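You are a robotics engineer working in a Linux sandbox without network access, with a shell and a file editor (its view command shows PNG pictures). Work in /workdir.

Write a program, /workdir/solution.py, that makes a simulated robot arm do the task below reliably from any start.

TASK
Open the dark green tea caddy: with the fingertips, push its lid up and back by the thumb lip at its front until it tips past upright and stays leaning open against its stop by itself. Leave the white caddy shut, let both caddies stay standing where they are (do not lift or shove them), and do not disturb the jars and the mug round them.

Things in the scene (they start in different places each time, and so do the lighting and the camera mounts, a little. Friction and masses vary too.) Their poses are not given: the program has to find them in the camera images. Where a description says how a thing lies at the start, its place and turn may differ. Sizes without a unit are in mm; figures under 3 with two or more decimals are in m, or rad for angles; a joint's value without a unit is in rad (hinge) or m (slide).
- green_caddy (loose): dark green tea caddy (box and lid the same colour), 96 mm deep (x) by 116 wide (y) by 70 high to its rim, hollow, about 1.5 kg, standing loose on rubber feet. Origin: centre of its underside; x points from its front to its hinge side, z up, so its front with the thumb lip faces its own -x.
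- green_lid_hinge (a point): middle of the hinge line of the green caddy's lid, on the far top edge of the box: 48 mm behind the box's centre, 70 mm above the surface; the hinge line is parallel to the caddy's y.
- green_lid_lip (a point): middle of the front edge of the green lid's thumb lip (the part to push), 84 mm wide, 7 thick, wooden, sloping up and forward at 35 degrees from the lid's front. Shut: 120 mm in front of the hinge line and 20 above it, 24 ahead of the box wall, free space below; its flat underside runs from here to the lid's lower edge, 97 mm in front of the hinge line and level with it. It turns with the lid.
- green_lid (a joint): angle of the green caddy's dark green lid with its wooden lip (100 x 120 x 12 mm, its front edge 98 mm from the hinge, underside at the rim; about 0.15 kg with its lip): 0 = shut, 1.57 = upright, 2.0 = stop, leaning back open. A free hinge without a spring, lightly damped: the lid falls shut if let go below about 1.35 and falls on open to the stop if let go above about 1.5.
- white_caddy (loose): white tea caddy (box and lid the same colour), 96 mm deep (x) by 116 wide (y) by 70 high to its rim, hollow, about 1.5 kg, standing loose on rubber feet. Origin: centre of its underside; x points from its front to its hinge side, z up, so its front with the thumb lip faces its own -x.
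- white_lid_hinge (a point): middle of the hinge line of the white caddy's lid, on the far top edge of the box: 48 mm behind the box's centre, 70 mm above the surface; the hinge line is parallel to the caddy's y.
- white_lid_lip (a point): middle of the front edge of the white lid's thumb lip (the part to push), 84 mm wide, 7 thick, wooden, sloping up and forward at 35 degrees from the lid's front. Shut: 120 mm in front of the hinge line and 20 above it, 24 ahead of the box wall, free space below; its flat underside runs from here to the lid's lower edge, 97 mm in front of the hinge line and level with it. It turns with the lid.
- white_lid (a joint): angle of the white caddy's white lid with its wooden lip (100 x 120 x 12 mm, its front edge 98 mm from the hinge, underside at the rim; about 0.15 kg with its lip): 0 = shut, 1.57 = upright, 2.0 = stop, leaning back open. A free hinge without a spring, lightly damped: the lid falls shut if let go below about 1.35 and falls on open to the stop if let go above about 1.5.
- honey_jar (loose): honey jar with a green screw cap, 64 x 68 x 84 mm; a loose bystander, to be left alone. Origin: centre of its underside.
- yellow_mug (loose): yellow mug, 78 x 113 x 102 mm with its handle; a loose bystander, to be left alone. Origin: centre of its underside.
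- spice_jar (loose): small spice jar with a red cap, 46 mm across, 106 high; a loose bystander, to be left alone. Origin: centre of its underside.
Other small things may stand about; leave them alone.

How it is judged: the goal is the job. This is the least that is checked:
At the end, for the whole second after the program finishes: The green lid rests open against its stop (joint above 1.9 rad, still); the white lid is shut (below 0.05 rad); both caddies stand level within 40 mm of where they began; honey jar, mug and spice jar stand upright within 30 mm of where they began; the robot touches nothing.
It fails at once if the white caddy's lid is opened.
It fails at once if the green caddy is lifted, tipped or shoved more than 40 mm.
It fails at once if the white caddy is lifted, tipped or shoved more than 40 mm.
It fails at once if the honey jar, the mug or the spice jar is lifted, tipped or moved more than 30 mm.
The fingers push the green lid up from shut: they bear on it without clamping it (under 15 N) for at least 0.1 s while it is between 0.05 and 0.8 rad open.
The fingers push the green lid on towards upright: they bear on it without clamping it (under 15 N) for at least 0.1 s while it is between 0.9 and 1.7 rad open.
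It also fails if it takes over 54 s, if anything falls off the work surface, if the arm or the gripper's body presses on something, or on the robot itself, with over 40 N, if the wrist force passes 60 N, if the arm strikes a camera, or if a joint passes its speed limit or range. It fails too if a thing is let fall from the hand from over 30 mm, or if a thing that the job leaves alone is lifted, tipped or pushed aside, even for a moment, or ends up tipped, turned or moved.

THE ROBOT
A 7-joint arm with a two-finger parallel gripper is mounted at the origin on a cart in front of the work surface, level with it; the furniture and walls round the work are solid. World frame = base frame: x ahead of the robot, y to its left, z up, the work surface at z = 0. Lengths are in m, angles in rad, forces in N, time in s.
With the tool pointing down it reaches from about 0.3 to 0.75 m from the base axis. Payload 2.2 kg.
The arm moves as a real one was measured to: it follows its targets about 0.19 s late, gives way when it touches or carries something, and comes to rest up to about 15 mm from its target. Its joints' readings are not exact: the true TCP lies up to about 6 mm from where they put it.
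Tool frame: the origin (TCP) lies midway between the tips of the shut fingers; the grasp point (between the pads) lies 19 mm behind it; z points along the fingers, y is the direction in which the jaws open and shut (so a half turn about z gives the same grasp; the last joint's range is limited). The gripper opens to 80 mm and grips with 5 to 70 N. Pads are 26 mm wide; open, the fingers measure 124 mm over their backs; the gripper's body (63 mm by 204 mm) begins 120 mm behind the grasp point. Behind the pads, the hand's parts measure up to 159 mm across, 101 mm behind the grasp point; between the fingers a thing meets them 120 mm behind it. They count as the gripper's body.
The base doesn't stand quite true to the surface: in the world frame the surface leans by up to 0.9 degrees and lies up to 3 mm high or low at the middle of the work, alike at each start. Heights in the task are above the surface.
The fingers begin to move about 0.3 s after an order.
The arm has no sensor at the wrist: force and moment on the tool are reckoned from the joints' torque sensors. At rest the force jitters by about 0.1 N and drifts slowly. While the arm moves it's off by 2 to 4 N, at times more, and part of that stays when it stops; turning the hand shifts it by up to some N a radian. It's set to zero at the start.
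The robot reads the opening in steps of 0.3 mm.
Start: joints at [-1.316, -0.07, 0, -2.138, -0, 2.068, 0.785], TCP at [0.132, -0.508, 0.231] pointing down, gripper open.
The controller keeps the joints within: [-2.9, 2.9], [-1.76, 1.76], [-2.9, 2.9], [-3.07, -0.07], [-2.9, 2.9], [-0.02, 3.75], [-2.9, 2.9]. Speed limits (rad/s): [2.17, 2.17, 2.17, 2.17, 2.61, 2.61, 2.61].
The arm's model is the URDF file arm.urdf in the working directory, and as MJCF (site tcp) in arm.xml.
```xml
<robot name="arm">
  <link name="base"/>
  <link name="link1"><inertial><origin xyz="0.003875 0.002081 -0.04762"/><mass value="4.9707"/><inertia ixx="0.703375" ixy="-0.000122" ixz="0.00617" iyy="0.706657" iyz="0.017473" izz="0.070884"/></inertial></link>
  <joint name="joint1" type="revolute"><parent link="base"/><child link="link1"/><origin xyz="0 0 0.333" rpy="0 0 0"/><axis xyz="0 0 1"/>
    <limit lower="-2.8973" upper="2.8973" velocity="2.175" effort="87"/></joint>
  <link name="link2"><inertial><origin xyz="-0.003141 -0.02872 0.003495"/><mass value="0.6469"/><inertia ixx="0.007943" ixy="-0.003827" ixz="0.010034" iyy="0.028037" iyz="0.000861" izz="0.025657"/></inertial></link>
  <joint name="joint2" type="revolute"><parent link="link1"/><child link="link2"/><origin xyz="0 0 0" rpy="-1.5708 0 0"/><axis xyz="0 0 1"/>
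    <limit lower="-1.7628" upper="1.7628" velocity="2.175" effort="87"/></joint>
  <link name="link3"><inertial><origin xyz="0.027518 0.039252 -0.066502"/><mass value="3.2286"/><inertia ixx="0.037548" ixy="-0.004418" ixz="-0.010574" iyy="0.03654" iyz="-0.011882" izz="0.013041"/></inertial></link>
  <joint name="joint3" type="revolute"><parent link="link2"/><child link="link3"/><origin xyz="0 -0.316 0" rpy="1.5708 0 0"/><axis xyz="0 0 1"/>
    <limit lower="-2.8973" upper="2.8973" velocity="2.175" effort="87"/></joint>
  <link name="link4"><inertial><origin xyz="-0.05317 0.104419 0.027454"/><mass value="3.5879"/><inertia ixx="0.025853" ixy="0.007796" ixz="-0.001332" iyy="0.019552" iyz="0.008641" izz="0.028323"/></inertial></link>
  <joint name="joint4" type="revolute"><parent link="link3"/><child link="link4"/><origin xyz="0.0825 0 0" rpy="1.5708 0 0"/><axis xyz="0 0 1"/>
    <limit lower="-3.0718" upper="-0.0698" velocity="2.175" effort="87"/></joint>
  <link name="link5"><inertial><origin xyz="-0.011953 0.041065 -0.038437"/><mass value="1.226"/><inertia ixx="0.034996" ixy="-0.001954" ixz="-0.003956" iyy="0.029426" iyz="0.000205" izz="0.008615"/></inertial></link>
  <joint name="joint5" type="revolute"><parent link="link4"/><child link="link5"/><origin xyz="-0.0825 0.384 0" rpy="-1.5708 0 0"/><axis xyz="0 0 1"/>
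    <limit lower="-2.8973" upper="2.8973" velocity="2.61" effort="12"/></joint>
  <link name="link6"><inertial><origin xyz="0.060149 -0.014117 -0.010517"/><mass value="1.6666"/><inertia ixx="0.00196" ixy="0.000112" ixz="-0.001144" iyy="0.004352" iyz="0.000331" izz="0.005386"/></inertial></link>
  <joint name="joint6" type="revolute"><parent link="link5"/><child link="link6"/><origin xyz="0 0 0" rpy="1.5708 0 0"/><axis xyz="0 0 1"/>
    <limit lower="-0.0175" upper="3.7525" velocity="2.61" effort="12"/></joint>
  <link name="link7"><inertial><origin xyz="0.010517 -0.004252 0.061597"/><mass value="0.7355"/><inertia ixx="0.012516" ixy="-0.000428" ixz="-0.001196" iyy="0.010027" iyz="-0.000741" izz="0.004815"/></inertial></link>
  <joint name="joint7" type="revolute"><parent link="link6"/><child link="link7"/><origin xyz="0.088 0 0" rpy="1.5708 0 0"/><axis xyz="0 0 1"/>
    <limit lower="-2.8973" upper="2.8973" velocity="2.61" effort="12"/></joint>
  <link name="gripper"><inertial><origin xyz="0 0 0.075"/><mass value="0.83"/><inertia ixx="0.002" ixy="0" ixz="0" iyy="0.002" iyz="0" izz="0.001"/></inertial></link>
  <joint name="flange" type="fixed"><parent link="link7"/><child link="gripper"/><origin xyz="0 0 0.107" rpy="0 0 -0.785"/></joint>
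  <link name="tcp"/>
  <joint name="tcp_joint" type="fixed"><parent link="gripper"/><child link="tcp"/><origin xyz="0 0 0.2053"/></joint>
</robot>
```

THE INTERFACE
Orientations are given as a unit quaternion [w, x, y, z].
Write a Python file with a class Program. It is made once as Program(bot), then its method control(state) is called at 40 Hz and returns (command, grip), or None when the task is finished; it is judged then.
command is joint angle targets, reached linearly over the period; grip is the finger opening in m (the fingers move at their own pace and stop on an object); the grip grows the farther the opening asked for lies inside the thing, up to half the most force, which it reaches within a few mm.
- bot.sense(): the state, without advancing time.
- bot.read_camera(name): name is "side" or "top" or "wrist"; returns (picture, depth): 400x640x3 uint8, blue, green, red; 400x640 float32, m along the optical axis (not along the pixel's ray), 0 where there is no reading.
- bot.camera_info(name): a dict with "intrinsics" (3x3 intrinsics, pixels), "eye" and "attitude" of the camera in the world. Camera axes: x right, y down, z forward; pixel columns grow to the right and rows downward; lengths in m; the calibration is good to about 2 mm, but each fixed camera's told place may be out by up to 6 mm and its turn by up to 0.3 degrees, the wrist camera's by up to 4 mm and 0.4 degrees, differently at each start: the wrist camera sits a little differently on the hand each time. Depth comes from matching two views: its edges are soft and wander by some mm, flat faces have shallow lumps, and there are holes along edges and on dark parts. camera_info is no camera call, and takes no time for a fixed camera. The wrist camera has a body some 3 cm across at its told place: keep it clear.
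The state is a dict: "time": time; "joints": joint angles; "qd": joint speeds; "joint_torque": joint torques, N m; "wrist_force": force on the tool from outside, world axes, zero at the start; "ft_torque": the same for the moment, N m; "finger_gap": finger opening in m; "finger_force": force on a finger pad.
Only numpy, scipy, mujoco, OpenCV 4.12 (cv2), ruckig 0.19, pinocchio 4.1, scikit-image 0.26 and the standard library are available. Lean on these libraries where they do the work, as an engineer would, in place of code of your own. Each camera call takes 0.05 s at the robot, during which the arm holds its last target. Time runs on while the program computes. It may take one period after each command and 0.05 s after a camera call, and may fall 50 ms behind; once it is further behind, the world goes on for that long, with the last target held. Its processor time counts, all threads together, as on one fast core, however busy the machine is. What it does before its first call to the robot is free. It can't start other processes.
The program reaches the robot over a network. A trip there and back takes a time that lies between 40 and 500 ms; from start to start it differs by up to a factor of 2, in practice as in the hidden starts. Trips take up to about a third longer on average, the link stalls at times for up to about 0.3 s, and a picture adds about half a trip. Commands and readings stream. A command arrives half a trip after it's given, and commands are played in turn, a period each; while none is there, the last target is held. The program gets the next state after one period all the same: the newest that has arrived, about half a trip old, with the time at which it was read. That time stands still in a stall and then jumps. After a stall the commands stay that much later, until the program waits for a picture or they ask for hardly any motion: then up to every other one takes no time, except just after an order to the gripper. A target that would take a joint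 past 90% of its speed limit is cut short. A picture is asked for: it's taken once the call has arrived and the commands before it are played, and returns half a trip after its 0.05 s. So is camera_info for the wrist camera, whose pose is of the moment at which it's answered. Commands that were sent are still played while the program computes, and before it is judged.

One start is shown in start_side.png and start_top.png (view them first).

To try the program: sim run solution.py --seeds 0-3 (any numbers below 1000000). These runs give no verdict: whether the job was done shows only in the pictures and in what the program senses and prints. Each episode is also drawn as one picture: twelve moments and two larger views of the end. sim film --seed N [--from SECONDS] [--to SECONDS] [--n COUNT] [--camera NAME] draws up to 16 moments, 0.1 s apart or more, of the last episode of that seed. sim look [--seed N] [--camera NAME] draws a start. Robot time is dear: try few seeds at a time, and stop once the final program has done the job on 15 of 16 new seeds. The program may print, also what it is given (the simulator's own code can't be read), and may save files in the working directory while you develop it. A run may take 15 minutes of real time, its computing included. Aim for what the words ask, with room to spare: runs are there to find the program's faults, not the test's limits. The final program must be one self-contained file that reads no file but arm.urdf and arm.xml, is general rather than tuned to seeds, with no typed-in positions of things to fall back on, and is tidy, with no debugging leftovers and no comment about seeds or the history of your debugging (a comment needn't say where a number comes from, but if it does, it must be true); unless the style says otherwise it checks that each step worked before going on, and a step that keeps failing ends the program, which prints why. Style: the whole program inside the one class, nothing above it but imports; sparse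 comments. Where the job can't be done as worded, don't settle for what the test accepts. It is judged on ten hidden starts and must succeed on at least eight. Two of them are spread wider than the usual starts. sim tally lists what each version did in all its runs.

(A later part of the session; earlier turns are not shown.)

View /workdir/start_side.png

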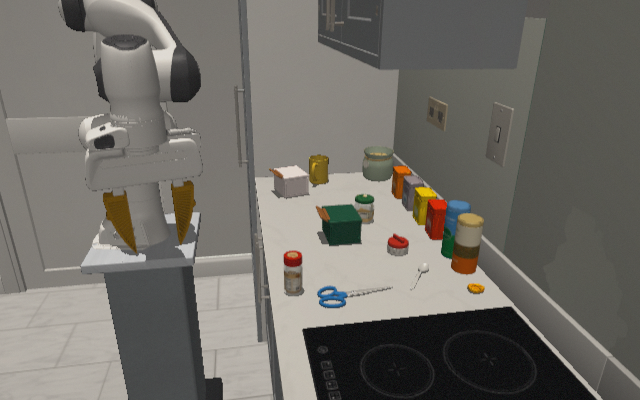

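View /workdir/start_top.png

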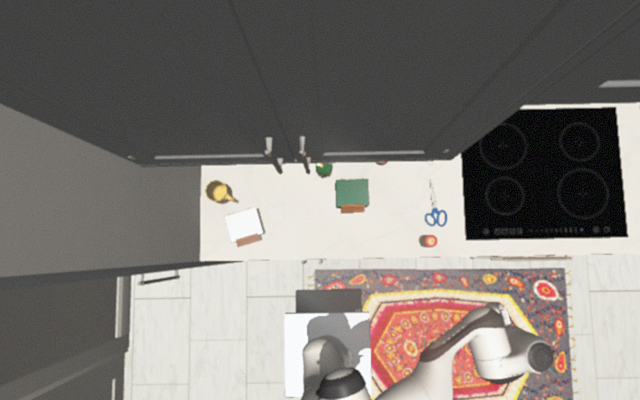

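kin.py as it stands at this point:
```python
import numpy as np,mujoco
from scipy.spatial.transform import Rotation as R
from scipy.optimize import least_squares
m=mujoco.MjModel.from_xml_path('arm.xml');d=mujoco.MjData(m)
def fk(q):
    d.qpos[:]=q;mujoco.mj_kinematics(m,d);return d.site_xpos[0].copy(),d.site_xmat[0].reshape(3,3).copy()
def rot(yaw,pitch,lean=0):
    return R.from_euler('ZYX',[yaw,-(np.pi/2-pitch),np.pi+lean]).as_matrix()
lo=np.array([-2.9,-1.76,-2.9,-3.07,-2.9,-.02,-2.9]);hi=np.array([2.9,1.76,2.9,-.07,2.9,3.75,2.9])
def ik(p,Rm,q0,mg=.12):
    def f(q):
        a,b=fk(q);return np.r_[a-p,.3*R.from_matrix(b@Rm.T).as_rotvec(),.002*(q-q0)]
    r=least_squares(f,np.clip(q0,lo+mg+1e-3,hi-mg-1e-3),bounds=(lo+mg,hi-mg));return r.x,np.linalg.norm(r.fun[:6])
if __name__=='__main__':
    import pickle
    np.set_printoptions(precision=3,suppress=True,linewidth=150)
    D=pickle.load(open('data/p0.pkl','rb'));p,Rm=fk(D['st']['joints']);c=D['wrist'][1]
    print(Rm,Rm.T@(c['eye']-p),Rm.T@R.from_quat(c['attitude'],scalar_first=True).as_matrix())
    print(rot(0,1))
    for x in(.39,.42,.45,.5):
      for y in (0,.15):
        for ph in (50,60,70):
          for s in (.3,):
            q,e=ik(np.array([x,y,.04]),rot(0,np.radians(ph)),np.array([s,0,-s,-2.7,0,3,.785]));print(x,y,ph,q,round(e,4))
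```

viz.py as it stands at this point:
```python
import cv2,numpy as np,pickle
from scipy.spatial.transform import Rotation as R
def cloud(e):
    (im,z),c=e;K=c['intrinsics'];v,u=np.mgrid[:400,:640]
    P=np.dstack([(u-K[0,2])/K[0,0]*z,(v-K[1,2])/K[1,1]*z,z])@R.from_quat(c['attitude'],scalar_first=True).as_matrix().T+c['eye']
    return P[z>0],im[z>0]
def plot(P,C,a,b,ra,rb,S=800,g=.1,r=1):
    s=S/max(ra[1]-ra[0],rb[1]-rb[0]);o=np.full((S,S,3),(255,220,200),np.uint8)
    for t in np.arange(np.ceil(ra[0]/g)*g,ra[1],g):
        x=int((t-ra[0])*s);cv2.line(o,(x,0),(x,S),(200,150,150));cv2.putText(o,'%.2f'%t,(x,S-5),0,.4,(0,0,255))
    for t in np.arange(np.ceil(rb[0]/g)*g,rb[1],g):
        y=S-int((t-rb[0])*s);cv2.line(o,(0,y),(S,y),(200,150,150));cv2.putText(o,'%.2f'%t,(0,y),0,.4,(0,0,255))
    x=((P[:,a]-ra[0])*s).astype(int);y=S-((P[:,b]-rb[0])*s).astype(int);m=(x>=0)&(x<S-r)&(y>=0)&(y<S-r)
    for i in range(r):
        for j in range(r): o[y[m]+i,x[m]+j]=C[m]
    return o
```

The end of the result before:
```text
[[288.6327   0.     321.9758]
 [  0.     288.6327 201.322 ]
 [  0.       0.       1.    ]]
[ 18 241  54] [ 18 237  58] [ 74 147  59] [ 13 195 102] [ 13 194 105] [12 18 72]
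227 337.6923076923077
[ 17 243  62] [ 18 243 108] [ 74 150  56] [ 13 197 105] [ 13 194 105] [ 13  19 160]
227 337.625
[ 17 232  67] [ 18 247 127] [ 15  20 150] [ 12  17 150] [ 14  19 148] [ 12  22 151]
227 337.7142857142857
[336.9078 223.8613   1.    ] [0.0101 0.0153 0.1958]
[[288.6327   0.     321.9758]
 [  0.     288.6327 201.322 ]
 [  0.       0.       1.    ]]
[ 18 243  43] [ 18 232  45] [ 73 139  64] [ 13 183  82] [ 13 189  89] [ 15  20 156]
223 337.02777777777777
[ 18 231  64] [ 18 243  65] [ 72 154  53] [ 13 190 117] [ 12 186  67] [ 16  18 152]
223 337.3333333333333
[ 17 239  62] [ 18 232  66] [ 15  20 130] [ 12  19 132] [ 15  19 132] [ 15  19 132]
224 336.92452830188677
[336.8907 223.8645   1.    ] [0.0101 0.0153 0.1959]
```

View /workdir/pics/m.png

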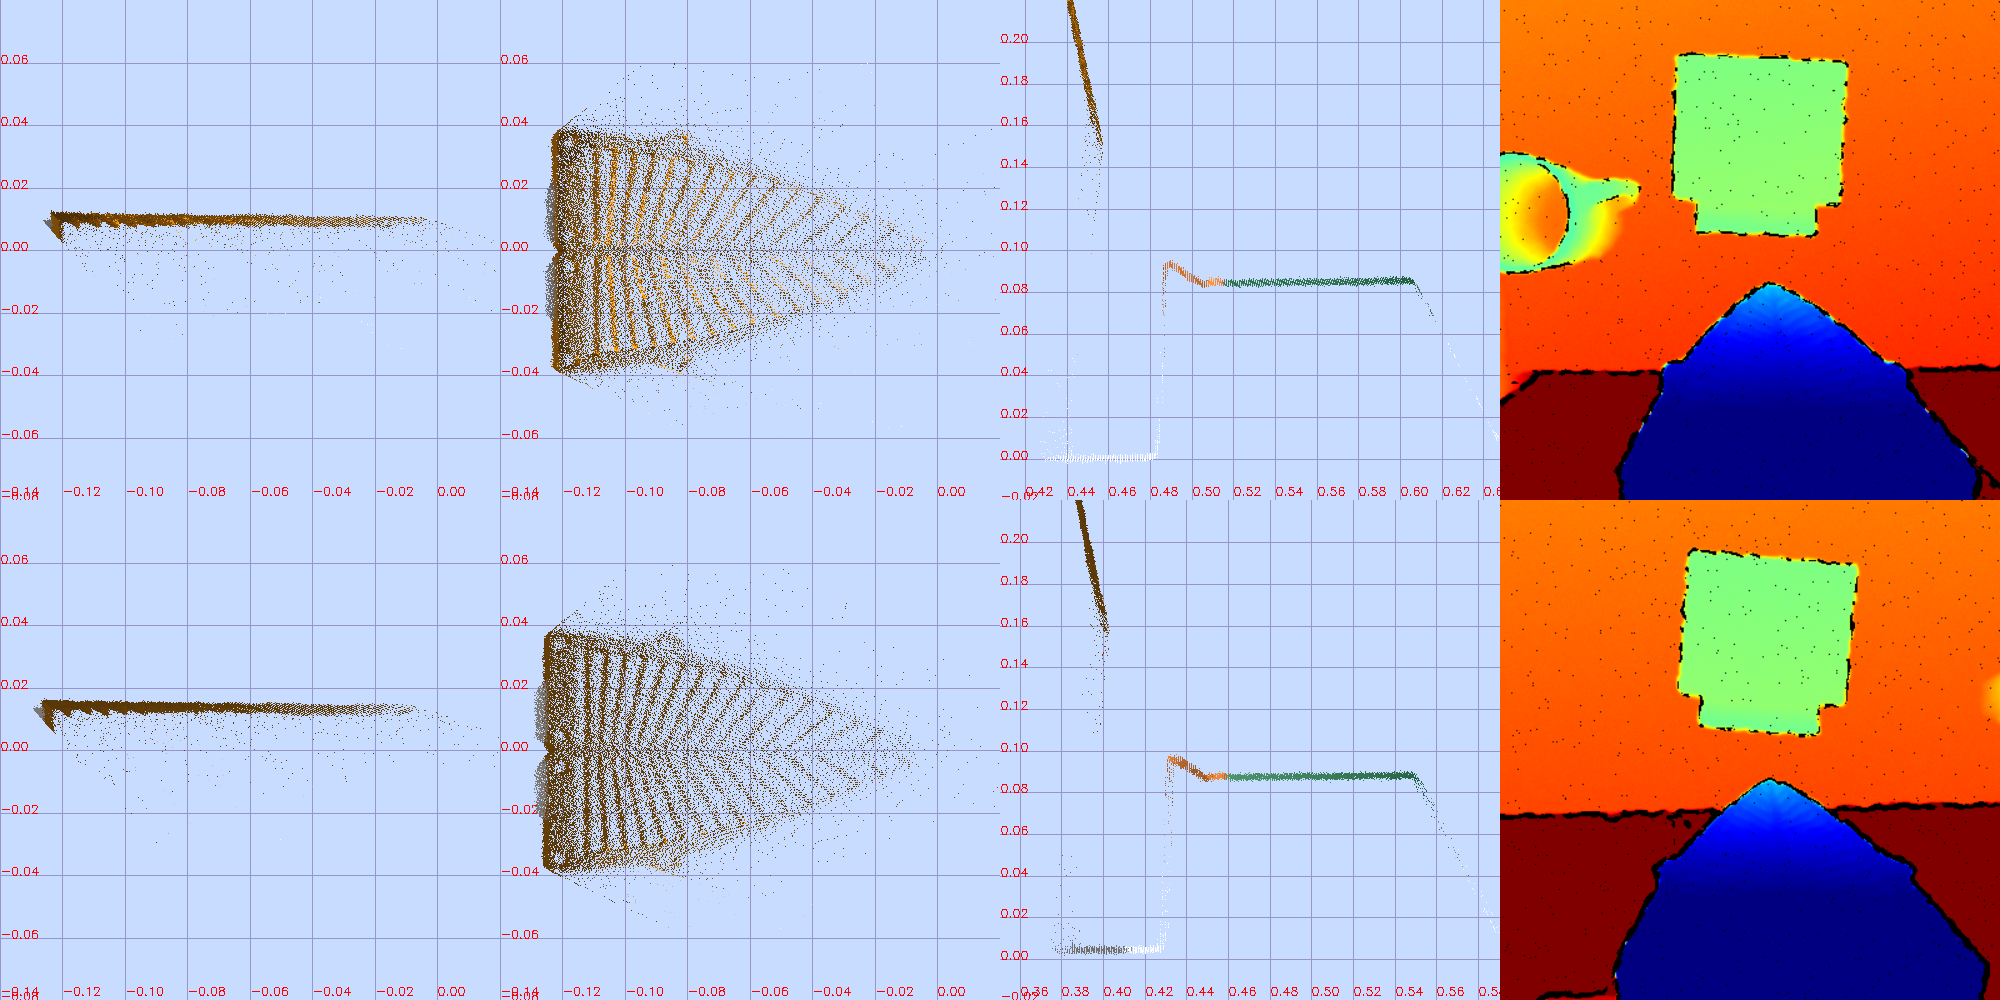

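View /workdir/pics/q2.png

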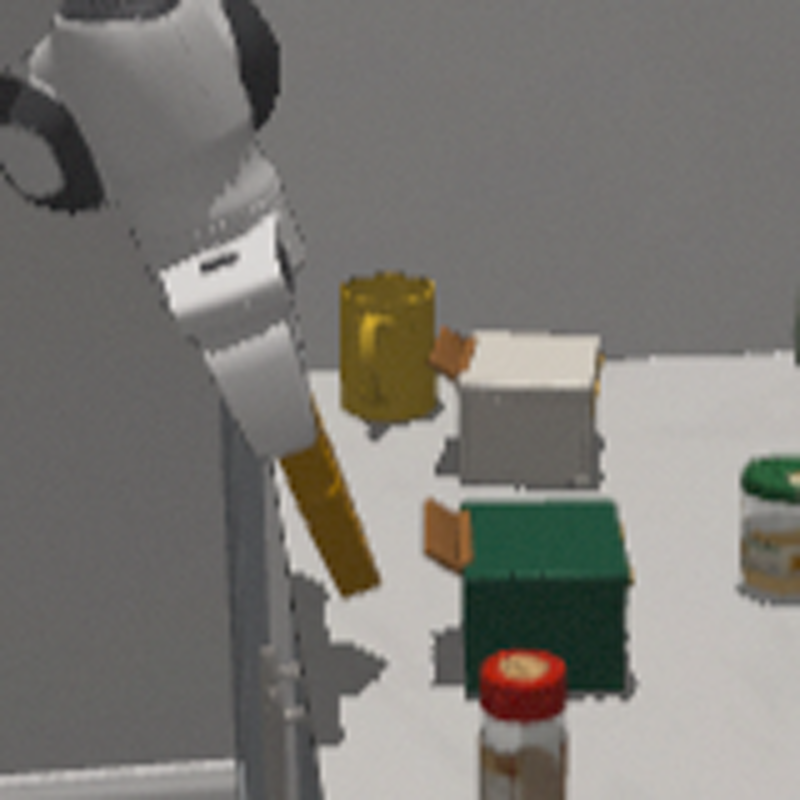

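```bash
cd /workdir; cat > fr.py <<'E'
from kin import *
import pickle
from scipy.signal import lfilter
np.set_printoptions(precision=3,suppress=True,linewidth=150)
def jac(q):
    fk(q);mujoco.mj_comPos(m,d);J=np.zeros((6,7));mujoco.mj_jac(m,d,J[:3],J[3:],d.xpos[-1],m.nbody-1);return J
for f in ('q1','q2'):
    D=pickle.load(open(f'data/{f}.pkl','rb'));L=D['log']
    Q=np.array([s['joints'] for s,c in L]);C=np.array([c for s,c in L])
    for i in (147,275,399,539):
        J=jac(Q[i]);e=C[i]-Q[i]
        s=np.sign(C[i]-C[i-70])
        print(f,i,(C[i]-C[i-70]),'\n   e',e,'\n   Ke',(np.diag([40,30,50,25,35,25,10])+J.T@np.diag([750,750,750,15,15,15])@J)@e,(np.diag([40,30,50,25,35,25,10])+J.T@np.diag([400,400,400,15,15,15])@J)@e)
E
python fr.py
```

```text
q1 147 [ 0.213 -0.01   0.02  -0.049 -0.024  0.065  0.086] 
   e [ 0.001 -0.015 -0.003 -0.013 -0.018  0.023  0.016] 
   Ke [ 0.061 -2.319 -0.173  0.898 -0.673  1.129  0.215] [ 0.047 -1.648 -0.171  0.518 -0.674  1.046  0.215]
q1 275 [ 0.01   0.044 -0.024 -0.013 -0.12   0.066  0.106] 
   e [ 0.016  0.008 -0.019  0.003 -0.021  0.027  0.024] 
   Ke [ 1.267  0.073 -0.261  0.565 -0.706  1.155  0.325] [ 0.979  0.029 -0.552  0.463 -0.69   1.089  0.325]
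q1 399 [ 0.065 -0.12  -0.032 -0.004  0.176 -0.107 -0.156] 
   e [ 0.02  -0.021 -0.015 -0.004  0.025 -0.021 -0.025] 
   Ke [ 1.025 -2.516 -0.522  1.075  0.896 -0.222 -0.3  ] [ 0.945 -1.585 -0.6    0.486  0.891 -0.387 -0.3  ]
q1 539 [-0.012  0.037 -0.01   0.041 -0.042  0.022  0.018] 
   e [-0.006  0.019 -0.002  0.02  -0.023  0.025  0.022] 
   Ke [-0.989 -0.125 -0.865  2.932 -0.601  1.247  0.341] [-0.653  0.024 -0.529  1.978 -0.672  1.11   0.341]
q2 147 [ 0.15  -0.057 -0.015 -0.093 -0.     0.067 -0.03 ] 
   e [ 0.014 -0.013 -0.017 -0.009 -0.001  0.02  -0.013] 
   Ke [ 0.612 -1.46  -0.772  0.702 -0.13   0.999 -0.316] [ 0.665 -1.134 -0.739  0.432 -0.132  0.936 -0.316]
q2 275 [ 0.026  0.068  0.012 -0.013  0.175  0.101 -0.138] 
   e [ 0.011  0.011  0.009  0.004  0.029  0.027 -0.018] 
   Ke [ 1.148  0.166  1.173  0.482  0.759  0.796 -0.3  ] [ 0.834  0.176  0.878  0.369  0.825  0.87  -0.3  ]
q2 399 [-0.238 -0.196  0.193  0.    -0.14  -0.212  0.13 ] 
   e [-0.018 -0.019  0.015  0.002 -0.019 -0.026  0.024] 
   Ke [-0.731 -1.328  0.675  0.828 -0.687 -0.468  0.33 ] [-0.779 -0.924  0.693  0.386 -0.678 -0.578  0.33 ]
q2 539 [ 0.01   0.059  0.     0.041  0.018  0.05  -0.011] 
   e [ 0.007  0.021  0.005  0.017  0.029  0.025 -0.022] 
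   Ke [ 1.299  0.004  1.115  2.831  0.77   1.05  -0.283] [ 0.86   0.162  0.712  1.867  0.879  0.958 -0.283]
```

```bash
cd /workdir; cat > solution.py <<'E'
from collections import deque
from itertools import product
from types import SimpleNamespace

import cv2
import mujoco
import numpy as np
import ruckig
from scipy.interpolate import CubicSpline
from scipy.optimize import least_squares
from scipy.spatial import cKDTree
from scipy.spatial.transform import Rotation


class Program:
    """Hooks the shut fingertips under the green caddy's lip and swings them round its hinge.

    The steered point is the nail: the leading corner of the fingertips, on the camera's side.
    A caddy's frame has its origin mid-hinge, x from the lip to the hinge and z up.
    """

    PERIOD = 0.025
    GRIP = 0.002
    LAST_START = 32.0
    FORCE_LIMIT = 10.0

    LID_THICKNESS = 0.012
    LIP_REACH = 0.121
    LIP_RADIUS = 0.107
    OPEN_ANGLE = 1.88

    # Nail waypoints in the caddy's frame: x, z.
    VIEW = (-0.152, 0.095)
    DESCENT = [(-0.143, 0.025), (-0.122, -0.024), (-0.112, -0.030)]
    RETREAT = (-0.075, 0.150)
    ARC_END = np.radians(100)
    PITCH = np.radians(66)
    END_PITCH = np.radians(52)

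    NAIL = np.array([0.012, 0.0, 0.0])
    LOWER = np.array([-2.75, -1.6, -2.75, -2.95, -2.75, 0.1, -2.75])
    UPPER = np.array([2.75, 1.6, 2.75, -0.2, 2.75, 3.6, 2.75])
    JOINT_STIFFNESS = np.diag([40.0, 30, 50, 25, 35, 25, 10])
    TOOL_STIFFNESS = np.diag([400.0, 400, 400, 15, 15, 15])
    FRICTION = np.array([0.7, 0.6, 0.6, 0.65, 0.68, 0.68, 0.28])

    # Spheres round the fingers, hand, camera and wrist in the tool frame: x, y, z, radius.
    HULL = np.array([
        [0, 0, -0.012, 0.016], [0, 0, -0.035, 0.021], [0, 0, -0.06, 0.028],
        [0, 0.018, -0.085, 0.021], [0, -0.018, -0.085, 0.021],
        [0, 0.022, -0.11, 0.022], [0, -0.022, -0.11, 0.022],
        [0, 0.055, -0.14, 0.03], [0, -0.055, -0.14, 0.03], [0, 0, -0.17, 0.045],
        [0, 0.075, -0.17, 0.042], [0, -0.075, -0.17, 0.042], [0.079, -0.01, -0.185, 0.03],
        [0, 0, -0.23, 0.06], [0, 0, -0.29, 0.055], [0, 0, -0.35, 0.055]])

    class Failure(Exception):
        pass

    def __init__(self, bot):
        self.bot = bot
        self.model = mujoco.MjModel.from_xml_path("arm.xml")
        self.data = mujoco.MjData(self.model)
        self.nail = self.NAIL.copy()
        self.slip = np.zeros(7)
        self.trim = np.zeros(3)
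        self.trail = deque(maxlen=48)
        self.state = self.reference = self.obstacles = self.last_reading = None
        self.script = self.run()

    def control(self, state):
        self.state = state
        try:
            return next(self.script), self.GRIP
        except StopIteration:
            return None
        except self.Failure as reason:
            print("Giving up:", reason)
            return None

    # The task

    def run(self):
        self.reference = np.array(self.state["joints"])
        caddy = self.survey()
        yield from self.follow(self.plan_transit(caddy), 0.5)
        while True:
            caddy = yield from self.inspect(caddy)
            trouble = yield from self.push_lid(caddy)
            yield from self.hold(0.8)
            angle = self.lid_angle(caddy)
            if angle is None or angle < self.OPEN_ANGLE:
                yield from self.hold(1.0)
                angle = self.lid_angle(caddy)
            if angle is None:
                raise self.Failure("the lid can't be seen after the push")
            if angle >= self.OPEN_ANGLE:
                print(f"The green lid rests open, at about {angle:.2f} rad.")
                return
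            trouble = trouble or f"the lid stands at {angle:.2f} rad after the push"
            if self.state["time"] > self.LAST_START:
                raise self.Failure(trouble)
            print("Trying again:", trouble)
            yield from self.go_to_view(caddy)

    def survey(self):
        for _ in range(3):
            views = [self.look("top"), self.look("side")]
            self.obstacles = np.vstack([self.solid_points(view) for view in views])
            for view in views:
                caddy = self.find_caddy(view)
                if caddy is not None:
                    return caddy
        raise self.Failure("the fixed cameras don't show the green caddy")

    def inspect(self, rough):
        for _ in range(3):
            yield from self.hold(0.6)
            view = self.look("wrist")
            caddy = self.find_caddy(view)
            if caddy is not None:
                if np.abs(caddy.size - (0.123, 0.120)).max() < 0.008:
                    self.calibrate_nail(view)
                    return caddy
                rough = caddy
            yield from self.go_to_view(rough)
        raise self.Failure("the wrist camera doesn't show the whole shut lid")

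    def go_to_view(self, caddy):
        goal = self.place(caddy, *self.VIEW)
        points = np.linspace(self.nail_at(self.reference), goal, 6)[1:]
        path = self.solve_path(self.reference, [(p, self.PITCH) for p in points], caddy)
        self.require_room(self.clearance(path, caddy), "back to the viewing pose")
        yield from self.follow(path, 0.1)

    def push_lid(self, caddy):
        """Returns what went wrong, if anything, once the hand is clear of the caddy."""
        descent, swing, retreat = self.plan_push(caddy)
        baseline = np.array(self.state["wrist_force"])
        done = []
        trouble = yield from self.guarded(self.follow(descent, 0.045), baseline, done)
        if not trouble:
            trouble = yield from self.guarded(self.settle(), baseline, done)
        if not trouble:
            trouble = yield from self.guarded(self.follow(swing, 0.035), baseline, done)
        if trouble:
            yield from self.follow([self.reference] + done[::-8] + [descent[0]], 0.06)
            return trouble
        yield from self.hold(0.5)
        yield from self.follow(retreat, 0.1)
        return None

    # Motion

    def guarded(self, motion, baseline, done):
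        strained = 0
        while True:
            try:
                command = next(motion)
            except StopIteration as end:
                return end.value
            yield command
            done.append(self.reference)
            force = np.linalg.norm(self.state["wrist_force"] - baseline)
            strained = strained + 1 if force > self.FORCE_LIMIT else 0
            if strained >= 4:
                return f"the hand met {force:.0f} N of resistance"

    def settle(self):
        yield from self.hold(0.5)
        for _ in range(12):
            miss = np.linalg.norm(self.nail_at(self.reference) - self.nail_at(self.state["joints"]))
            if miss < 0.003:
                break
            yield from self.hold(0.2)
        return None if miss < 0.007 else f"the fingertips stop {miss * 1000:.0f} mm off the lip"

    def hold(self, seconds):
        for _ in range(round(seconds / self.PERIOD)):
            yield self.servo(self.reference)

    def follow(self, path, speed):
        path = np.array(path)
        travel = np.linalg.norm(np.diff([self.nail_at(q) for q in path], axis=0), axis=1)
        spans = np.maximum(travel / speed, np.abs(np.diff(path, axis=0)).max(axis=1) / 0.9)
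        knots = np.r_[0, np.cumsum(np.maximum(spans, 0.01))]
        spline = CubicSpline(knots, path, bc_type="natural")
        request, timing = ruckig.InputParameter(1), ruckig.Trajectory(1)
        request.current_position, request.target_position = [0.0], [knots[-1]]
        request.max_velocity, request.max_acceleration, request.max_jerk = [1.0], [2.0], [10.0]
        ruckig.Ruckig(1).calculate(request, timing)
        for t in np.arange(self.PERIOD, timing.duration + self.PERIOD, self.PERIOD):
            yield self.servo(spline(timing.at_time(min(t, timing.duration))[0][0]), speed < 0.2)

    def servo(self, q, trimming=True):
        """The joint targets that make the soft, sticky arm really follow q."""
        self.slip = np.clip(self.slip + np.clip((q - self.reference) / 0.003, -0.2, 0.2), -1, 1)
        self.reference = q
        self.trail.append(self.nail_at(q))
        # Readings lag by an unknown time, so only the miss from the recent trail is integrated.
        if trimming and self.state["time"] != self.last_reading:
            misses = np.array(self.trail) - self.nail_at(self.state["joints"])
            miss = misses[np.argmin(np.linalg.norm(misses, axis=1))]
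            self.trim = np.clip(self.trim + 0.9 * self.PERIOD * miss, -0.015, 0.015)
        self.last_reading = self.state["time"]

        jacobian = np.zeros((6, 7))
        self.tool_pose(q)
        mujoco.mj_comPos(self.model, self.data)
        mujoco.mj_jacBody(self.model, self.data, jacobian[:3], jacobian[3:], self.model.nbody - 1)
        stiffness = self.JOINT_STIFFNESS + jacobian.T @ self.TOOL_STIFFNESS @ jacobian
        compliance = np.linalg.inv(stiffness)
        mujoco.mj_jacSite(self.model, self.data, jacobian[:3], None, 0)
        give = compliance @ jacobian[:3].T
        command = (q + compliance @ (self.FRICTION * self.slip)
                   + give @ np.linalg.solve(jacobian[:3] @ give, self.trim))
        return np.clip(command, self.LOWER - 0.08, self.UPPER + 0.08)

    # Kinematics and planning

    def tool_pose(self, q):
        self.data.qpos[:] = q
        mujoco.mj_kinematics(self.model, self.data)
        return self.data.site_xpos[0].copy(), self.data.site_xmat[0].reshape(3, 3).copy()

    def nail_at(self, q):
        origin, axes = self.tool_pose(q)
        return origin + axes @ self.nail

    @staticmethod
    def place(caddy, x, z, y=0.0):
        return caddy.hinge + caddy.axes @ (x, y, z)

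    def solve(self, start, point, pitch, frame, lean=0.0, inertia=3.0):
        """Puts the nail on the point; the hand's attitude yields where the joints need it to."""
        face = frame @ (np.sin(pitch), 0, np.cos(pitch))

        def residual(q):
            origin, axes = self.tool_pose(q)
            return np.concatenate([
                (origin + axes @ self.nail - point) / 0.0003, (axes[:, 0] - face) / 0.025,
                [(axes[:, 2] @ frame[:, 1] - lean) / 0.07], q[[2, 4]] / 0.5, inertia * (q - start)])

        guess = np.clip(start, self.LOWER + 1e-4, self.UPPER - 1e-4)
        q = least_squares(residual, guess, bounds=(self.LOWER, self.UPPER), ftol=1e-4).x
        if np.linalg.norm(self.nail_at(q) - point) > 0.002:
            raise self.Failure("the green caddy is out of reach")
        return q

    def solve_path(self, start, targets, caddy, lean=0.0):
        path = [start]
        for point, pitch in targets:
            path.append(self.solve(path[-1], point, pitch, caddy.axes, lean, inertia=6.0))
        return path

    def plan_transit(self, caddy):
        start, goal = self.reference, self.place(caddy, *self.VIEW)
        bearing = np.arctan2(goal[1], goal[0])
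        guess = np.array([bearing, -0.3, 0, -2.7, 0, 2.7, start[6]])
        view = self.solve(guess, goal, self.PITCH, caddy.axes, inertia=0.5)
        # Swing round with the arm drawn in and raised, clear of the wall cabinet and the jars.
        frame = Rotation.from_euler("z", 0.4 * start[0] + 0.6 * bearing).as_matrix()
        middle = 0.4 * start + 0.6 * view
        via = self.solve(middle, frame @ (0.44, 0, 0.23), np.radians(76), frame)
        path = CubicSpline([0, 0.6, 1], [start, via, view])(np.linspace(0, 1, 21))
        self.require_room(self.clearance(path, caddy), "to the caddy")
        return path

    def plan_push(self, caddy):
        best_room, best = -np.inf, None
        for pitch, lean, shift in product((self.PITCH, np.radians(73)), (0, 0.2, -0.2),
                                          (0, 0.02, -0.02)):
            paths = self.push_paths(caddy, pitch, lean, shift)
            room = self.clearance([q for path in paths for q in path], caddy)
            if room > best_room + 0.002:
                best_room, best = room, paths
            if room > 0.015:
                break
        self.require_room(best_room, "to the lip")
        return best

    def push_paths(self, caddy, pitch, lean, shift):
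        corners = [self.nail_at(self.reference)]
        corners += [self.place(caddy, x, z, shift) for x, z in self.DESCENT]
        points = [p for a, b, count in zip(corners, corners[1:], (5, 5, 1))
                  for p in np.linspace(a, b, count + 1)[1:]]
        descent = self.solve_path(self.reference, [(p, pitch) for p in points], caddy, lean)

        angles = np.linspace(-0.1, self.ARC_END, 17)
        pitches = np.linspace(pitch, self.END_PITCH, len(angles))
        points = [self.place(caddy, -self.LIP_RADIUS * np.cos(a), self.LIP_RADIUS * np.sin(a), shift)
                  for a in angles]
        swing = self.solve_path(descent[-1], zip(points, pitches), caddy, lean)

        points = np.linspace(points[-1], self.place(caddy, *self.RETREAT, shift), 5)[1:]
        retreat = self.solve_path(swing[-1], [(p, self.END_PITCH) for p in points], caddy, lean)
        return descent, swing, retreat

    def clearance(self, path, caddy):
        """The least distance from the hand and wrist to anything but the green caddy."""
        local = (self.obstacles - caddy.hinge) @ caddy.axes
        own = np.all(np.abs(local - (-0.058, 0, -0.02)) < (0.085, 0.078, 0.07), axis=1)
        tree = cKDTree(self.obstacles[~own])
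        centres = []
        for q in path:
            origin, axes = self.tool_pose(q)
            centres.append(np.vstack([origin + self.HULL[:, :3] @ axes.T, self.data.body("link5").xpos]))
        return (tree.query(centres, distance_upper_bound=0.2)[0] - np.r_[self.HULL[:, 3], 0.09]).min()

    def require_room(self, room, where):
        if room < 0:
            raise self.Failure(f"there is no clear way {where}")

    # Vision

    def look(self, name):
        picture, depth = self.bot.read_camera(name)
        info = self.bot.camera_info(name)
        eye, lens = np.array(info["eye"]), np.array(info["intrinsics"])
        axes = Rotation.from_quat(np.roll(info["attitude"], -1)).as_matrix()
        rows, columns = np.indices(depth.shape)
        rays = np.dstack([columns, rows, np.ones(depth.shape)]) @ (axes @ np.linalg.inv(lens)).T
        hsv = cv2.cvtColor(cv2.GaussianBlur(picture, (3, 3), 0), cv2.COLOR_BGR2HSV)
        return SimpleNamespace(
            eye=eye, axes=axes, lens=lens, rays=rays, depth=depth, seen=depth > 0,
            points=eye + rays * depth[..., None],
            green=cv2.inRange(hsv, (55, 50, 12), (95, 255, 255)) > 0,
            wood=cv2.inRange(hsv, (5, 70, 25), (17, 225, 255)) > 0,
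            finger=cv2.inRange(hsv, (14, 170, 15), (26, 255, 255)) > 0)

    @staticmethod
    def solid_points(view):
        """Thinned points above the work surface, without the robot or stray depth readings."""
        points = view.points[view.seen]
        points = points[np.all((points > (0.28, -0.8, 0.025)) & (points < (1.0, 0.8, 0.9)), axis=1)]
        cells = np.floor(points / 0.008).astype(int) @ (1, 1 << 10, 1 << 20)
        points = points[np.unique(cells, return_index=True)[1]]
        return points[cKDTree(points).query(points, k=8)[0][:, -1] < 0.018]

    def find_caddy(self, view):
        heights = view.points[..., 2]
        level = view.seen & (heights > 0.06) & (heights < 0.115)
        mask = cv2.morphologyEx(np.uint8(view.green & level), cv2.MORPH_CLOSE, np.ones((3, 3)))
        count, labels = cv2.connectedComponents(mask)
        areas = np.bincount(labels.ravel(), (mask * (view.depth / view.lens[0, 0]) ** 2).ravel())
        if count < 2 or areas.max() < 0.004:
            return None
        lid = (labels == areas.argmax()) & level
        top = np.median(heights[lid])

        def on_level(pixels, height):
            rays = view.rays[pixels]
            return (view.eye + rays * (height - view.eye[2]) / rays[:, 2:])[:, :2]

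        lid = on_level(lid & (np.abs(heights - top) < 0.012), top)
        centre, _, turn = cv2.minAreaRect(np.float32(lid))
        lip = on_level(view.wood & level, top + 0.008) - centre
        lip = lip[np.linalg.norm(lip, axis=1) < 0.09]
        if len(lip) < 15:
            return None
        backwards = -np.median(lip, axis=0)
        quarters = round((np.degrees(np.arctan2(backwards[1], backwards[0])) - turn) / 90)
        axes = Rotation.from_euler("z", turn + 90 * quarters, degrees=True).as_matrix()
        lid, lip = (lid - centre) @ axes[:2, :2], lip @ axes[:2, :2]
        lip = lip[np.abs(lip[:, 1]) < 0.045]
        if len(lip) < 10:
            return None
        front = np.percentile(lip[:, 0], 1.5)
        hinge = np.r_[centre, top - self.LID_THICKNESS] + axes[:, 0] * (front + self.LIP_REACH)
        size = np.array([lid[:, 0].max() - front, np.ptp(lid[:, 1])])
        return SimpleNamespace(hinge=hinge, axes=axes, size=size)

    def calibrate_nail(self, view):
        """Moves the nail to where this camera sees it, which cancels the error in its mount."""
        origin, axes = self.tool_pose(self.bot.sense()["joints"])
        expected = origin + axes @ self.NAIL - view.eye
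        pixel = view.lens @ view.axes.T @ expected
        column, row = np.round(pixel[:2] / pixel[2]).astype(int)
        window = np.s_[row - 14:row + 30, column - 25:column + 25]
        rows, columns = np.nonzero(view.finger[window])
        if len(rows) < 100 or rows.min() == 0:
            return
        ray = view.rays[window][rows.min(), round(columns[rows < rows.min() + 5].mean())]
        shift = axes.T @ (ray * (ray @ expected) / (ray @ ray) - expected)
        if np.linalg.norm(shift) < 0.008:
            self.nail = self.NAIL + shift

    def lid_angle(self, caddy):
        view = self.look("wrist")
        x, y, z = ((view.points[view.green & view.seen] - caddy.hinge) @ caddy.axes).T
        radius = np.hypot(x, z)
        lid = (np.abs(y) < 0.05) & (radius > 0.05) & (radius < 0.095) & (z > 0.004)
        return np.median(np.arctan2(z, -x)[lid]) if lid.sum() > 200 else None
E
cat > off.py <<'E'
import pickle,time,numpy as np
from types import SimpleNamespace as NS
from scipy.spatial.transform import Rotation as R
from solution import Program
from viz import plot,cv2
np.set_printoptions(precision=3,suppress=True,linewidth=170)
class Bot:
    def __init__(s,D):s.D=D;s.k='0'
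    def read_camera(s,n):return s.D[s.k+n][0]
    def camera_info(s,n):return s.D[s.k+n][1]
    def sense(s):return s.D[s.k+'st']
def show(c):return None if c is None else (c.hinge*1e3,round(np.degrees(np.arctan2(c.axes[1,0],c.axes[0,0])),1),c.size*1e3)
for f in ('q1','q2'):
    b=Bot(pickle.load(open(f'data/{f}.pkl','rb')));p=Program(b)
    t=time.process_time();c=p.survey();print('t',time.process_time()-t,len(p.obstacles))
    for k,n in (('0','top'),('0','side'),('1','wrist'),('2','wrist')):
        b.k=k;v=p.look(n);print(n,show(p.find_caddy(v)))
        if n=='wrist':p.calibrate_nail(v);print(p.nail*1e3,p.lid_angle(c))
O=p.obstacles;C=np.zeros((len(O),3),np.uint8)
cv2.imwrite('pics/m.png',np.hstack([plot(O,C,0,2,(.2,1),(0,.8),r=2),plot(O[O[:,2]<.4],C[O[:,2]<.4],0,1,(0,1.2),(-.6,.6),r=2)]))
p.obstacles=O[(O[:,2]>.15)]
p.require_room=lambda r,w:rooms.append(r)
q0=b.D['0st']['joints']
for x in (.45,.5,.58,.66):
  for y in (-.3,0,.12,.3):
    for yaw in (-35,0,35):
        A=R.from_euler('z',yaw,degrees=True).as_matrix();c=NS(hinge=np.array([x,y,.07])+A[:,0]*.048,axes=A);rooms=[]
        p.reference=q0;t=time.process_time()
        try:
            tr=p.plan_transit(c);p.reference=tr[-1];d,s,r=p.plan_push(c)
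        except Exception as e: print(x,y,yaw,e);continue
        t=time.process_time()-t
        def att(q):
            a=A.T@p.tool_pose(q)[1];return np.degrees([np.arctan2(a[0,0],a[2,0]),np.arcsin(a[1,0]),np.arcsin(a[1,2])]).round()
        al=np.array(d+s+r)
        print(x,y,yaw,'room',np.array(rooms)*1e3//1,att(tr[-1]),att(d[-1]),att(s[-1]),d[-1].round(2),'step %.2f t %.2f'%(abs(np.diff(al,axis=0)).max(),t))
E
python off.py
```

View /workdir/pics/m.png

```text
t 0.12575776700000008 40515
top (array([610.432, 230.204,  73.354]), np.float64(-8.6), array([113.291, 119.286]))
side (array([605.511, 215.965,  68.803]), np.float64(-4.5), array([116.675, 148.311]))
wrist (array([607.734, 242.371,  73.012]), np.float64(-2.0), array([121.067, 118.009]))
[10.276  0.751 -0.688] 0.15919808981695216
wrist (array([605.618, 243.842,  72.143]), np.float64(-1.8), array([115.723, 117.304]))
[10.276  0.752 -0.688] 0.14682518405562164
t 0.12243244899999994 39625
top (array([546.78 , -99.272,  76.407]), np.float64(-8.7), array([113.726, 105.232]))
side (array([ 553.096, -105.371,   59.537]), np.float64(-8.2), array([114.269, 130.768]))
wrist (array([551.886, -89.342,  75.727]), np.float64(-5.4), array([119.468, 116.576]))
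[12.802  0.094  0.282] 0.16090124454143453
wrist (array([550.344, -88.404,  74.461]), np.float64(-5.4), array([112.997, 116.246]))
[12.82   0.755  0.249] 0.14081707630076093
0.45 -0.3 -35 room [nan nan] [67. -0. -1.] [66. -0.  2.] [52. -0.  1.] [-0.56  0.06 -0.13 -2.87 -0.33  3.35  1.04] step 0.12 t 0.43
0.45 -0.3 0 room [nan nan] [66. -0. -1.] [67. -0.  2.] [53. -0.  1.] [-0.39  0.08 -0.31 -2.62  1.12  2.79 -0.98] step 0.09 t 0.35
0.45 -0.3 35 room [nan nan] [66. -0.  0.] [66.  0.  1.] [52. -0.  1.] [-0.98  0.25  0.09 -2.33  0.67  2.47 -1.27] step 0.05 t 0.38
0.45 0 -35 room [nan nan] [66. -0. -3.] [67.  0. -3.] [53.  0. -0.] [-0.17 -0.13  0.36 -2.86 -1.07  2.82  2.61] step 0.11 t 0.43
0.45 0 0 room [nan nan] [ 72.  -2. -16.] [ 69.  -1. -10.] [54.  0.  1.] [ 1.2  -0.79 -1.41 -2.95 -1.78  2.3   2.14] step 0.39 t 0.52
0.45 0 35 room [nan nan] [66.  0.  3.] [67. -0.  4.] [53. -0.  1.] [ 0.16 -0.13 -0.35 -2.86  1.07  2.82 -1.04] step 0.11 t 0.42
0.45 0.12 -35 room [139. 138.] [66.  0.  0.] [67.  0. -3.] [52.  0. -1.] [ 0.26 -0.01  0.28 -2.7  -0.9   2.64  2.75] step 0.07 t 0.41
0.45 0.12 0 room [nan nan] [ 68.  -0. -11.] [67. -0. -5.] [54.  0.  1.] [ 0.78 -0.14 -0.56 -2.87 -1.51  2.9   2.48] step 0.23 t 0.50
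0.45 0.12 35 room [nan nan] [67.  0.  9.] [67.  0.  5.] [54. -0. -0.] [ 0.   -0.12  0.24 -2.87  1.38  2.89 -0.94] step 0.20 t 0.44
0.45 0.3 -35 room [-38. -38.] [66.  0. -0.] [67.  0. -4.] [52.  0. -2.] [ 1.2   0.24 -0.32 -2.35 -0.55  2.46  2.75] step 0.06 t 1.70
0.45 0.3 0 room [77. 43.] [66.  0.  1.] [67.  0. -2.] [53.  0. -1.] [ 0.4   0.08  0.31 -2.61 -1.12  2.79  2.55] step 0.09 t 0.40
0.45 0.3 35 room [160.  88.] [67.  0.  1.] [66.  0. -2.] [52.  0. -1.] [ 0.55  0.06  0.13 -2.87  0.33  3.35  0.53] step 0.12 t 0.44
0.5 -0.3 -35 room [nan nan] [66.  0.  0.] [66. -0.  2.] [52.  0.  2.] [-0.58  0.13  0.03 -2.75 -0.05  3.31  0.89] step 0.10 t 0.36
0.5 -0.3 0 room [nan nan] [66. -0. -1.] [67.  0.  2.] [53. -0.  1.] [-0.48  0.16 -0.15 -2.52  1.1   2.83 -0.87] step 0.09 t 0.39
0.5 -0.3 35 room [nan nan] [66. -0.  0.] [66.  0.  1.] [52. -0.  1.] [-0.95  0.32  0.14 -2.23  0.64  2.49 -1.17] step 0.05 t 0.41
0.5 0 -35 room [ nan 169.] [66.  0.  1.] [67.  0. -3.] [53.  0. -1.] [-0.37 -0.01  0.52 -2.72 -1.1   2.8   2.59] step 0.11 t 0.47
0.5 0 0 room [nan nan] [68. -0. -2.] [68. -0. -6.] [52. -0.  2.] [ 1.13 -0.09 -1.32 -2.77 -1.62  3.03  2.2 ] step 0.22 t 0.37
0.5 0 35 room [nan nan] [66. -0. -1.] [67. -0.  3.] [53. -0.  1.] [ 0.38 -0.01 -0.52 -2.72  1.1   2.8  -1.02] step 0.11 t 0.42
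0.5 0.12 -35 room [134. 134.] [66.  0.  0.] [66. -0. -2.] [52.  0. -1.] [ 0.33  0.08  0.14 -2.59 -0.95  2.65  2.73] step 0.06 t 0.41
0.5 0.12 0 room [nan nan] [67. -0. -4.] [69.  0.  9.] [53.  0.  6.] [ 0.01  0.02  0.03 -2.88 -0.81  3.33  1.61] step 0.12 t 0.43
0.5 0.12 35 room [nan nan] [66.  0.  1.] [ 71.  -1. -10.] [54. -0. -7.] [ 0.85  0.01 -0.49 -2.88  0.65  3.28 -0.09] step 0.13 t 0.42
0.5 0.3 -35 room [-36. -37.] [66.  0. -0.] [66.  0. -2.] [52.  0. -1.] [ 0.97  0.29 -0.16 -2.28 -0.65  2.5   2.75] step 0.05 t 1.68
0.5 0.3 0 room [56. 44.] [66.  0.  1.] [67. -0. -2.] [53.  0. -1.] [ 0.49  0.16  0.14 -2.51 -1.09  2.83  2.44] step 0.09 t 0.39
0.5 0.3 35 room [165.  81.] [66. -0. -0.] [66.  0. -2.] [52. -0. -2.] [ 0.58  0.13 -0.03 -2.75  0.05  3.31  0.68] step 0.10 t 0.45
0.58 -0.3 -35 room [ nan 135.] [66.  0.  1.] [66.  0.  3.] [52.  0.  2.] [-0.43  0.26 -0.06 -2.53 -0.19  3.21  1.09] step 0.09 t 0.39
0.58 -0.3 0 room [ nan 137.] [66. -0. -1.] [67.  0.  0.] [53. -0. -0.] [-0.64  0.28  0.11 -2.36  0.89  2.91 -0.6 ] step 0.07 t 0.38
0.58 -0.3 35 room [ nan 137.] [66. -0.  0.] [66.  0.  1.] [52.  0.  1.] [-0.92  0.45  0.21 -2.04  0.55  2.5  -1.  ] step 0.04 t 0.42
0.58 0 -35 room [165. 127.] [66.  0.  1.] [67. -0. -2.] [53.  0. -1.] [ 0.02  0.16  0.1  -2.5  -1.05  2.78  2.49] step 0.07 t 0.41
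0.58 0 0 room [ nan 139.] [66.  0.  0.] [66. -0.  0.] [52.  0.  0.] [ 0.    0.13  0.   -2.76 -0.    3.31  0.79] step 0.10 t 0.35
0.58 0 35 room [ nan 126.] [66. -0. -1.] [67.  0.  2.] [53. -0.  1.] [-0.01  0.16 -0.11 -2.5   1.05  2.79 -0.92] step 0.07 t 0.37
0.58 0.12 -35 room [137. 132.] [66.  0. -0.] [66. -0. -1.] [52.  0. -1.] [ 0.45  0.23 -0.06 -2.38 -0.86  2.68  2.57] step 0.06 t 0.43
0.58 0.12 0 room [ nan 141.] [66.  0.  1.] [66.  0.  6.] [52.  0.  6.] [ 0.13  0.16  0.06 -2.72 -0.18  3.3   1.12] step 0.10 t 0.44
0.58 0.12 35 room [ nan 130.] [66. -0. -1.] [67. -0.  1.] [53. -0. -0.] [ 0.34  0.16 -0.15 -2.53  1.14  2.92 -0.73] step 0.11 t 0.40
0.58 0.3 -35 room [-37. -37.] [66.  0. -0.] [66. -0. -1.] [52. -0. -1.] [ 0.91  0.41 -0.21 -2.11 -0.58  2.52  2.59] step 0.05 t 1.67
0.58 0.3 0 room [48. 47.] [66.  0.  1.] [67. -0. -0.] [53.  0.  0.] [ 0.64  0.29 -0.11 -2.36 -0.89  2.91  2.17] step 0.07 t 0.35
0.58 0.3 35 room [157.  85.] [66. -0. -1.] [66. -0. -3.] [52. -0. -2.] [ 0.43  0.26  0.06 -2.53  0.19  3.21  0.48] step 0.09 t 0.43
0.66 -0.3 -35 room [123.  76.] [66.  0.  1.] [66. -0.  1.] [52. -0.  1.] [-0.28  0.4  -0.14 -2.27 -0.25  3.08  1.24] step 0.09 t 0.36
0.66 -0.3 0 room [155.  91.] [66. -0. -1.] [66.  0. -0.] [52.  0. -1.] [-0.71  0.43  0.23 -2.19  0.53  2.95 -0.23] step 0.08 t 0.38
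0.66 -0.3 35 room [138.  78.] [66. -0.  0.] [66.  0.  0.] [52.  0.  0.] [-0.87  0.6   0.25 -1.82  0.43  2.48 -0.82] step 0.04 t 0.40
0.66 0 -35 room [120.  67.] [66.  0.  0.] [66. -0. -1.] [52.  0. -0.] [ 0.26  0.32 -0.15 -2.29 -0.81  2.82  2.27] step 0.07 t 0.37
0.66 0 0 room [152.  89.] [66.  0.  0.] [66.  0.  0.] [52.  0.  0.] [ 0.    0.27 -0.   -2.51 -0.    3.2   0.79] step 0.09 t 0.33
0.66 0 35 room [120.  66.] [66. -0. -0.] [66.  0.  1.] [52. -0.  0.] [-0.25  0.32  0.15 -2.29  0.81  2.82 -0.7 ] step 0.07 t 0.35
0.66 0.12 -35 room [116.  72.] [66.  0. -0.] [66. -0. -1.] [52.  0. -1.] [ 0.54  0.39 -0.2  -2.17 -0.67  2.69  2.36] step 0.06 t 0.41
0.66 0.12 0 room [143.  91.] [66.  0.  1.] [66.  0.  3.] [52.  0.  2.] [ 0.28  0.3  -0.11 -2.46 -0.28  3.17  1.24] step 0.09 t 0.42
0.66 0.12 35 room [119.  73.] [66. -0. -1.] [66.  0. -0.] [53. -0. -1.] [-0.02  0.31  0.16 -2.34  0.8   2.96 -0.47] step 0.08 t 0.38
0.66 0.3 -35 room [-39. -40.] [66.  0. -0.] [66. -0. -0.] [52. -0. -0.] [ 0.87  0.61 -0.25 -1.81 -0.43  2.48  2.39] step 0.04 t 1.77
0.66 0.3 0 room [53. 43.] [66.  0.  1.] [66. -0.  0.] [52. -0.  1.] [ 0.71  0.43 -0.23 -2.18 -0.53  2.94  1.8 ] step 0.08 t 0.40
0.66 0.3 35 room [123.  77.] [66. -0. -1.] [66.  0. -1.] [52.  0. -1.] [ 0.28  0.4   0.14 -2.27  0.25  3.08  0.33] step 0.09 t 0.41
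/workdir/off.py:36: RuntimeWarning: invalid value encountered in floor_divide
  print(x,y,yaw,'room',np.array(rooms)*1e3//1,att(tr[-1]),att(d[-1]),att(s[-1]),d[-1].round(2),'step %.2f t %.2f'%(abs(np.diff(al,axis=0)).max(),t))
```

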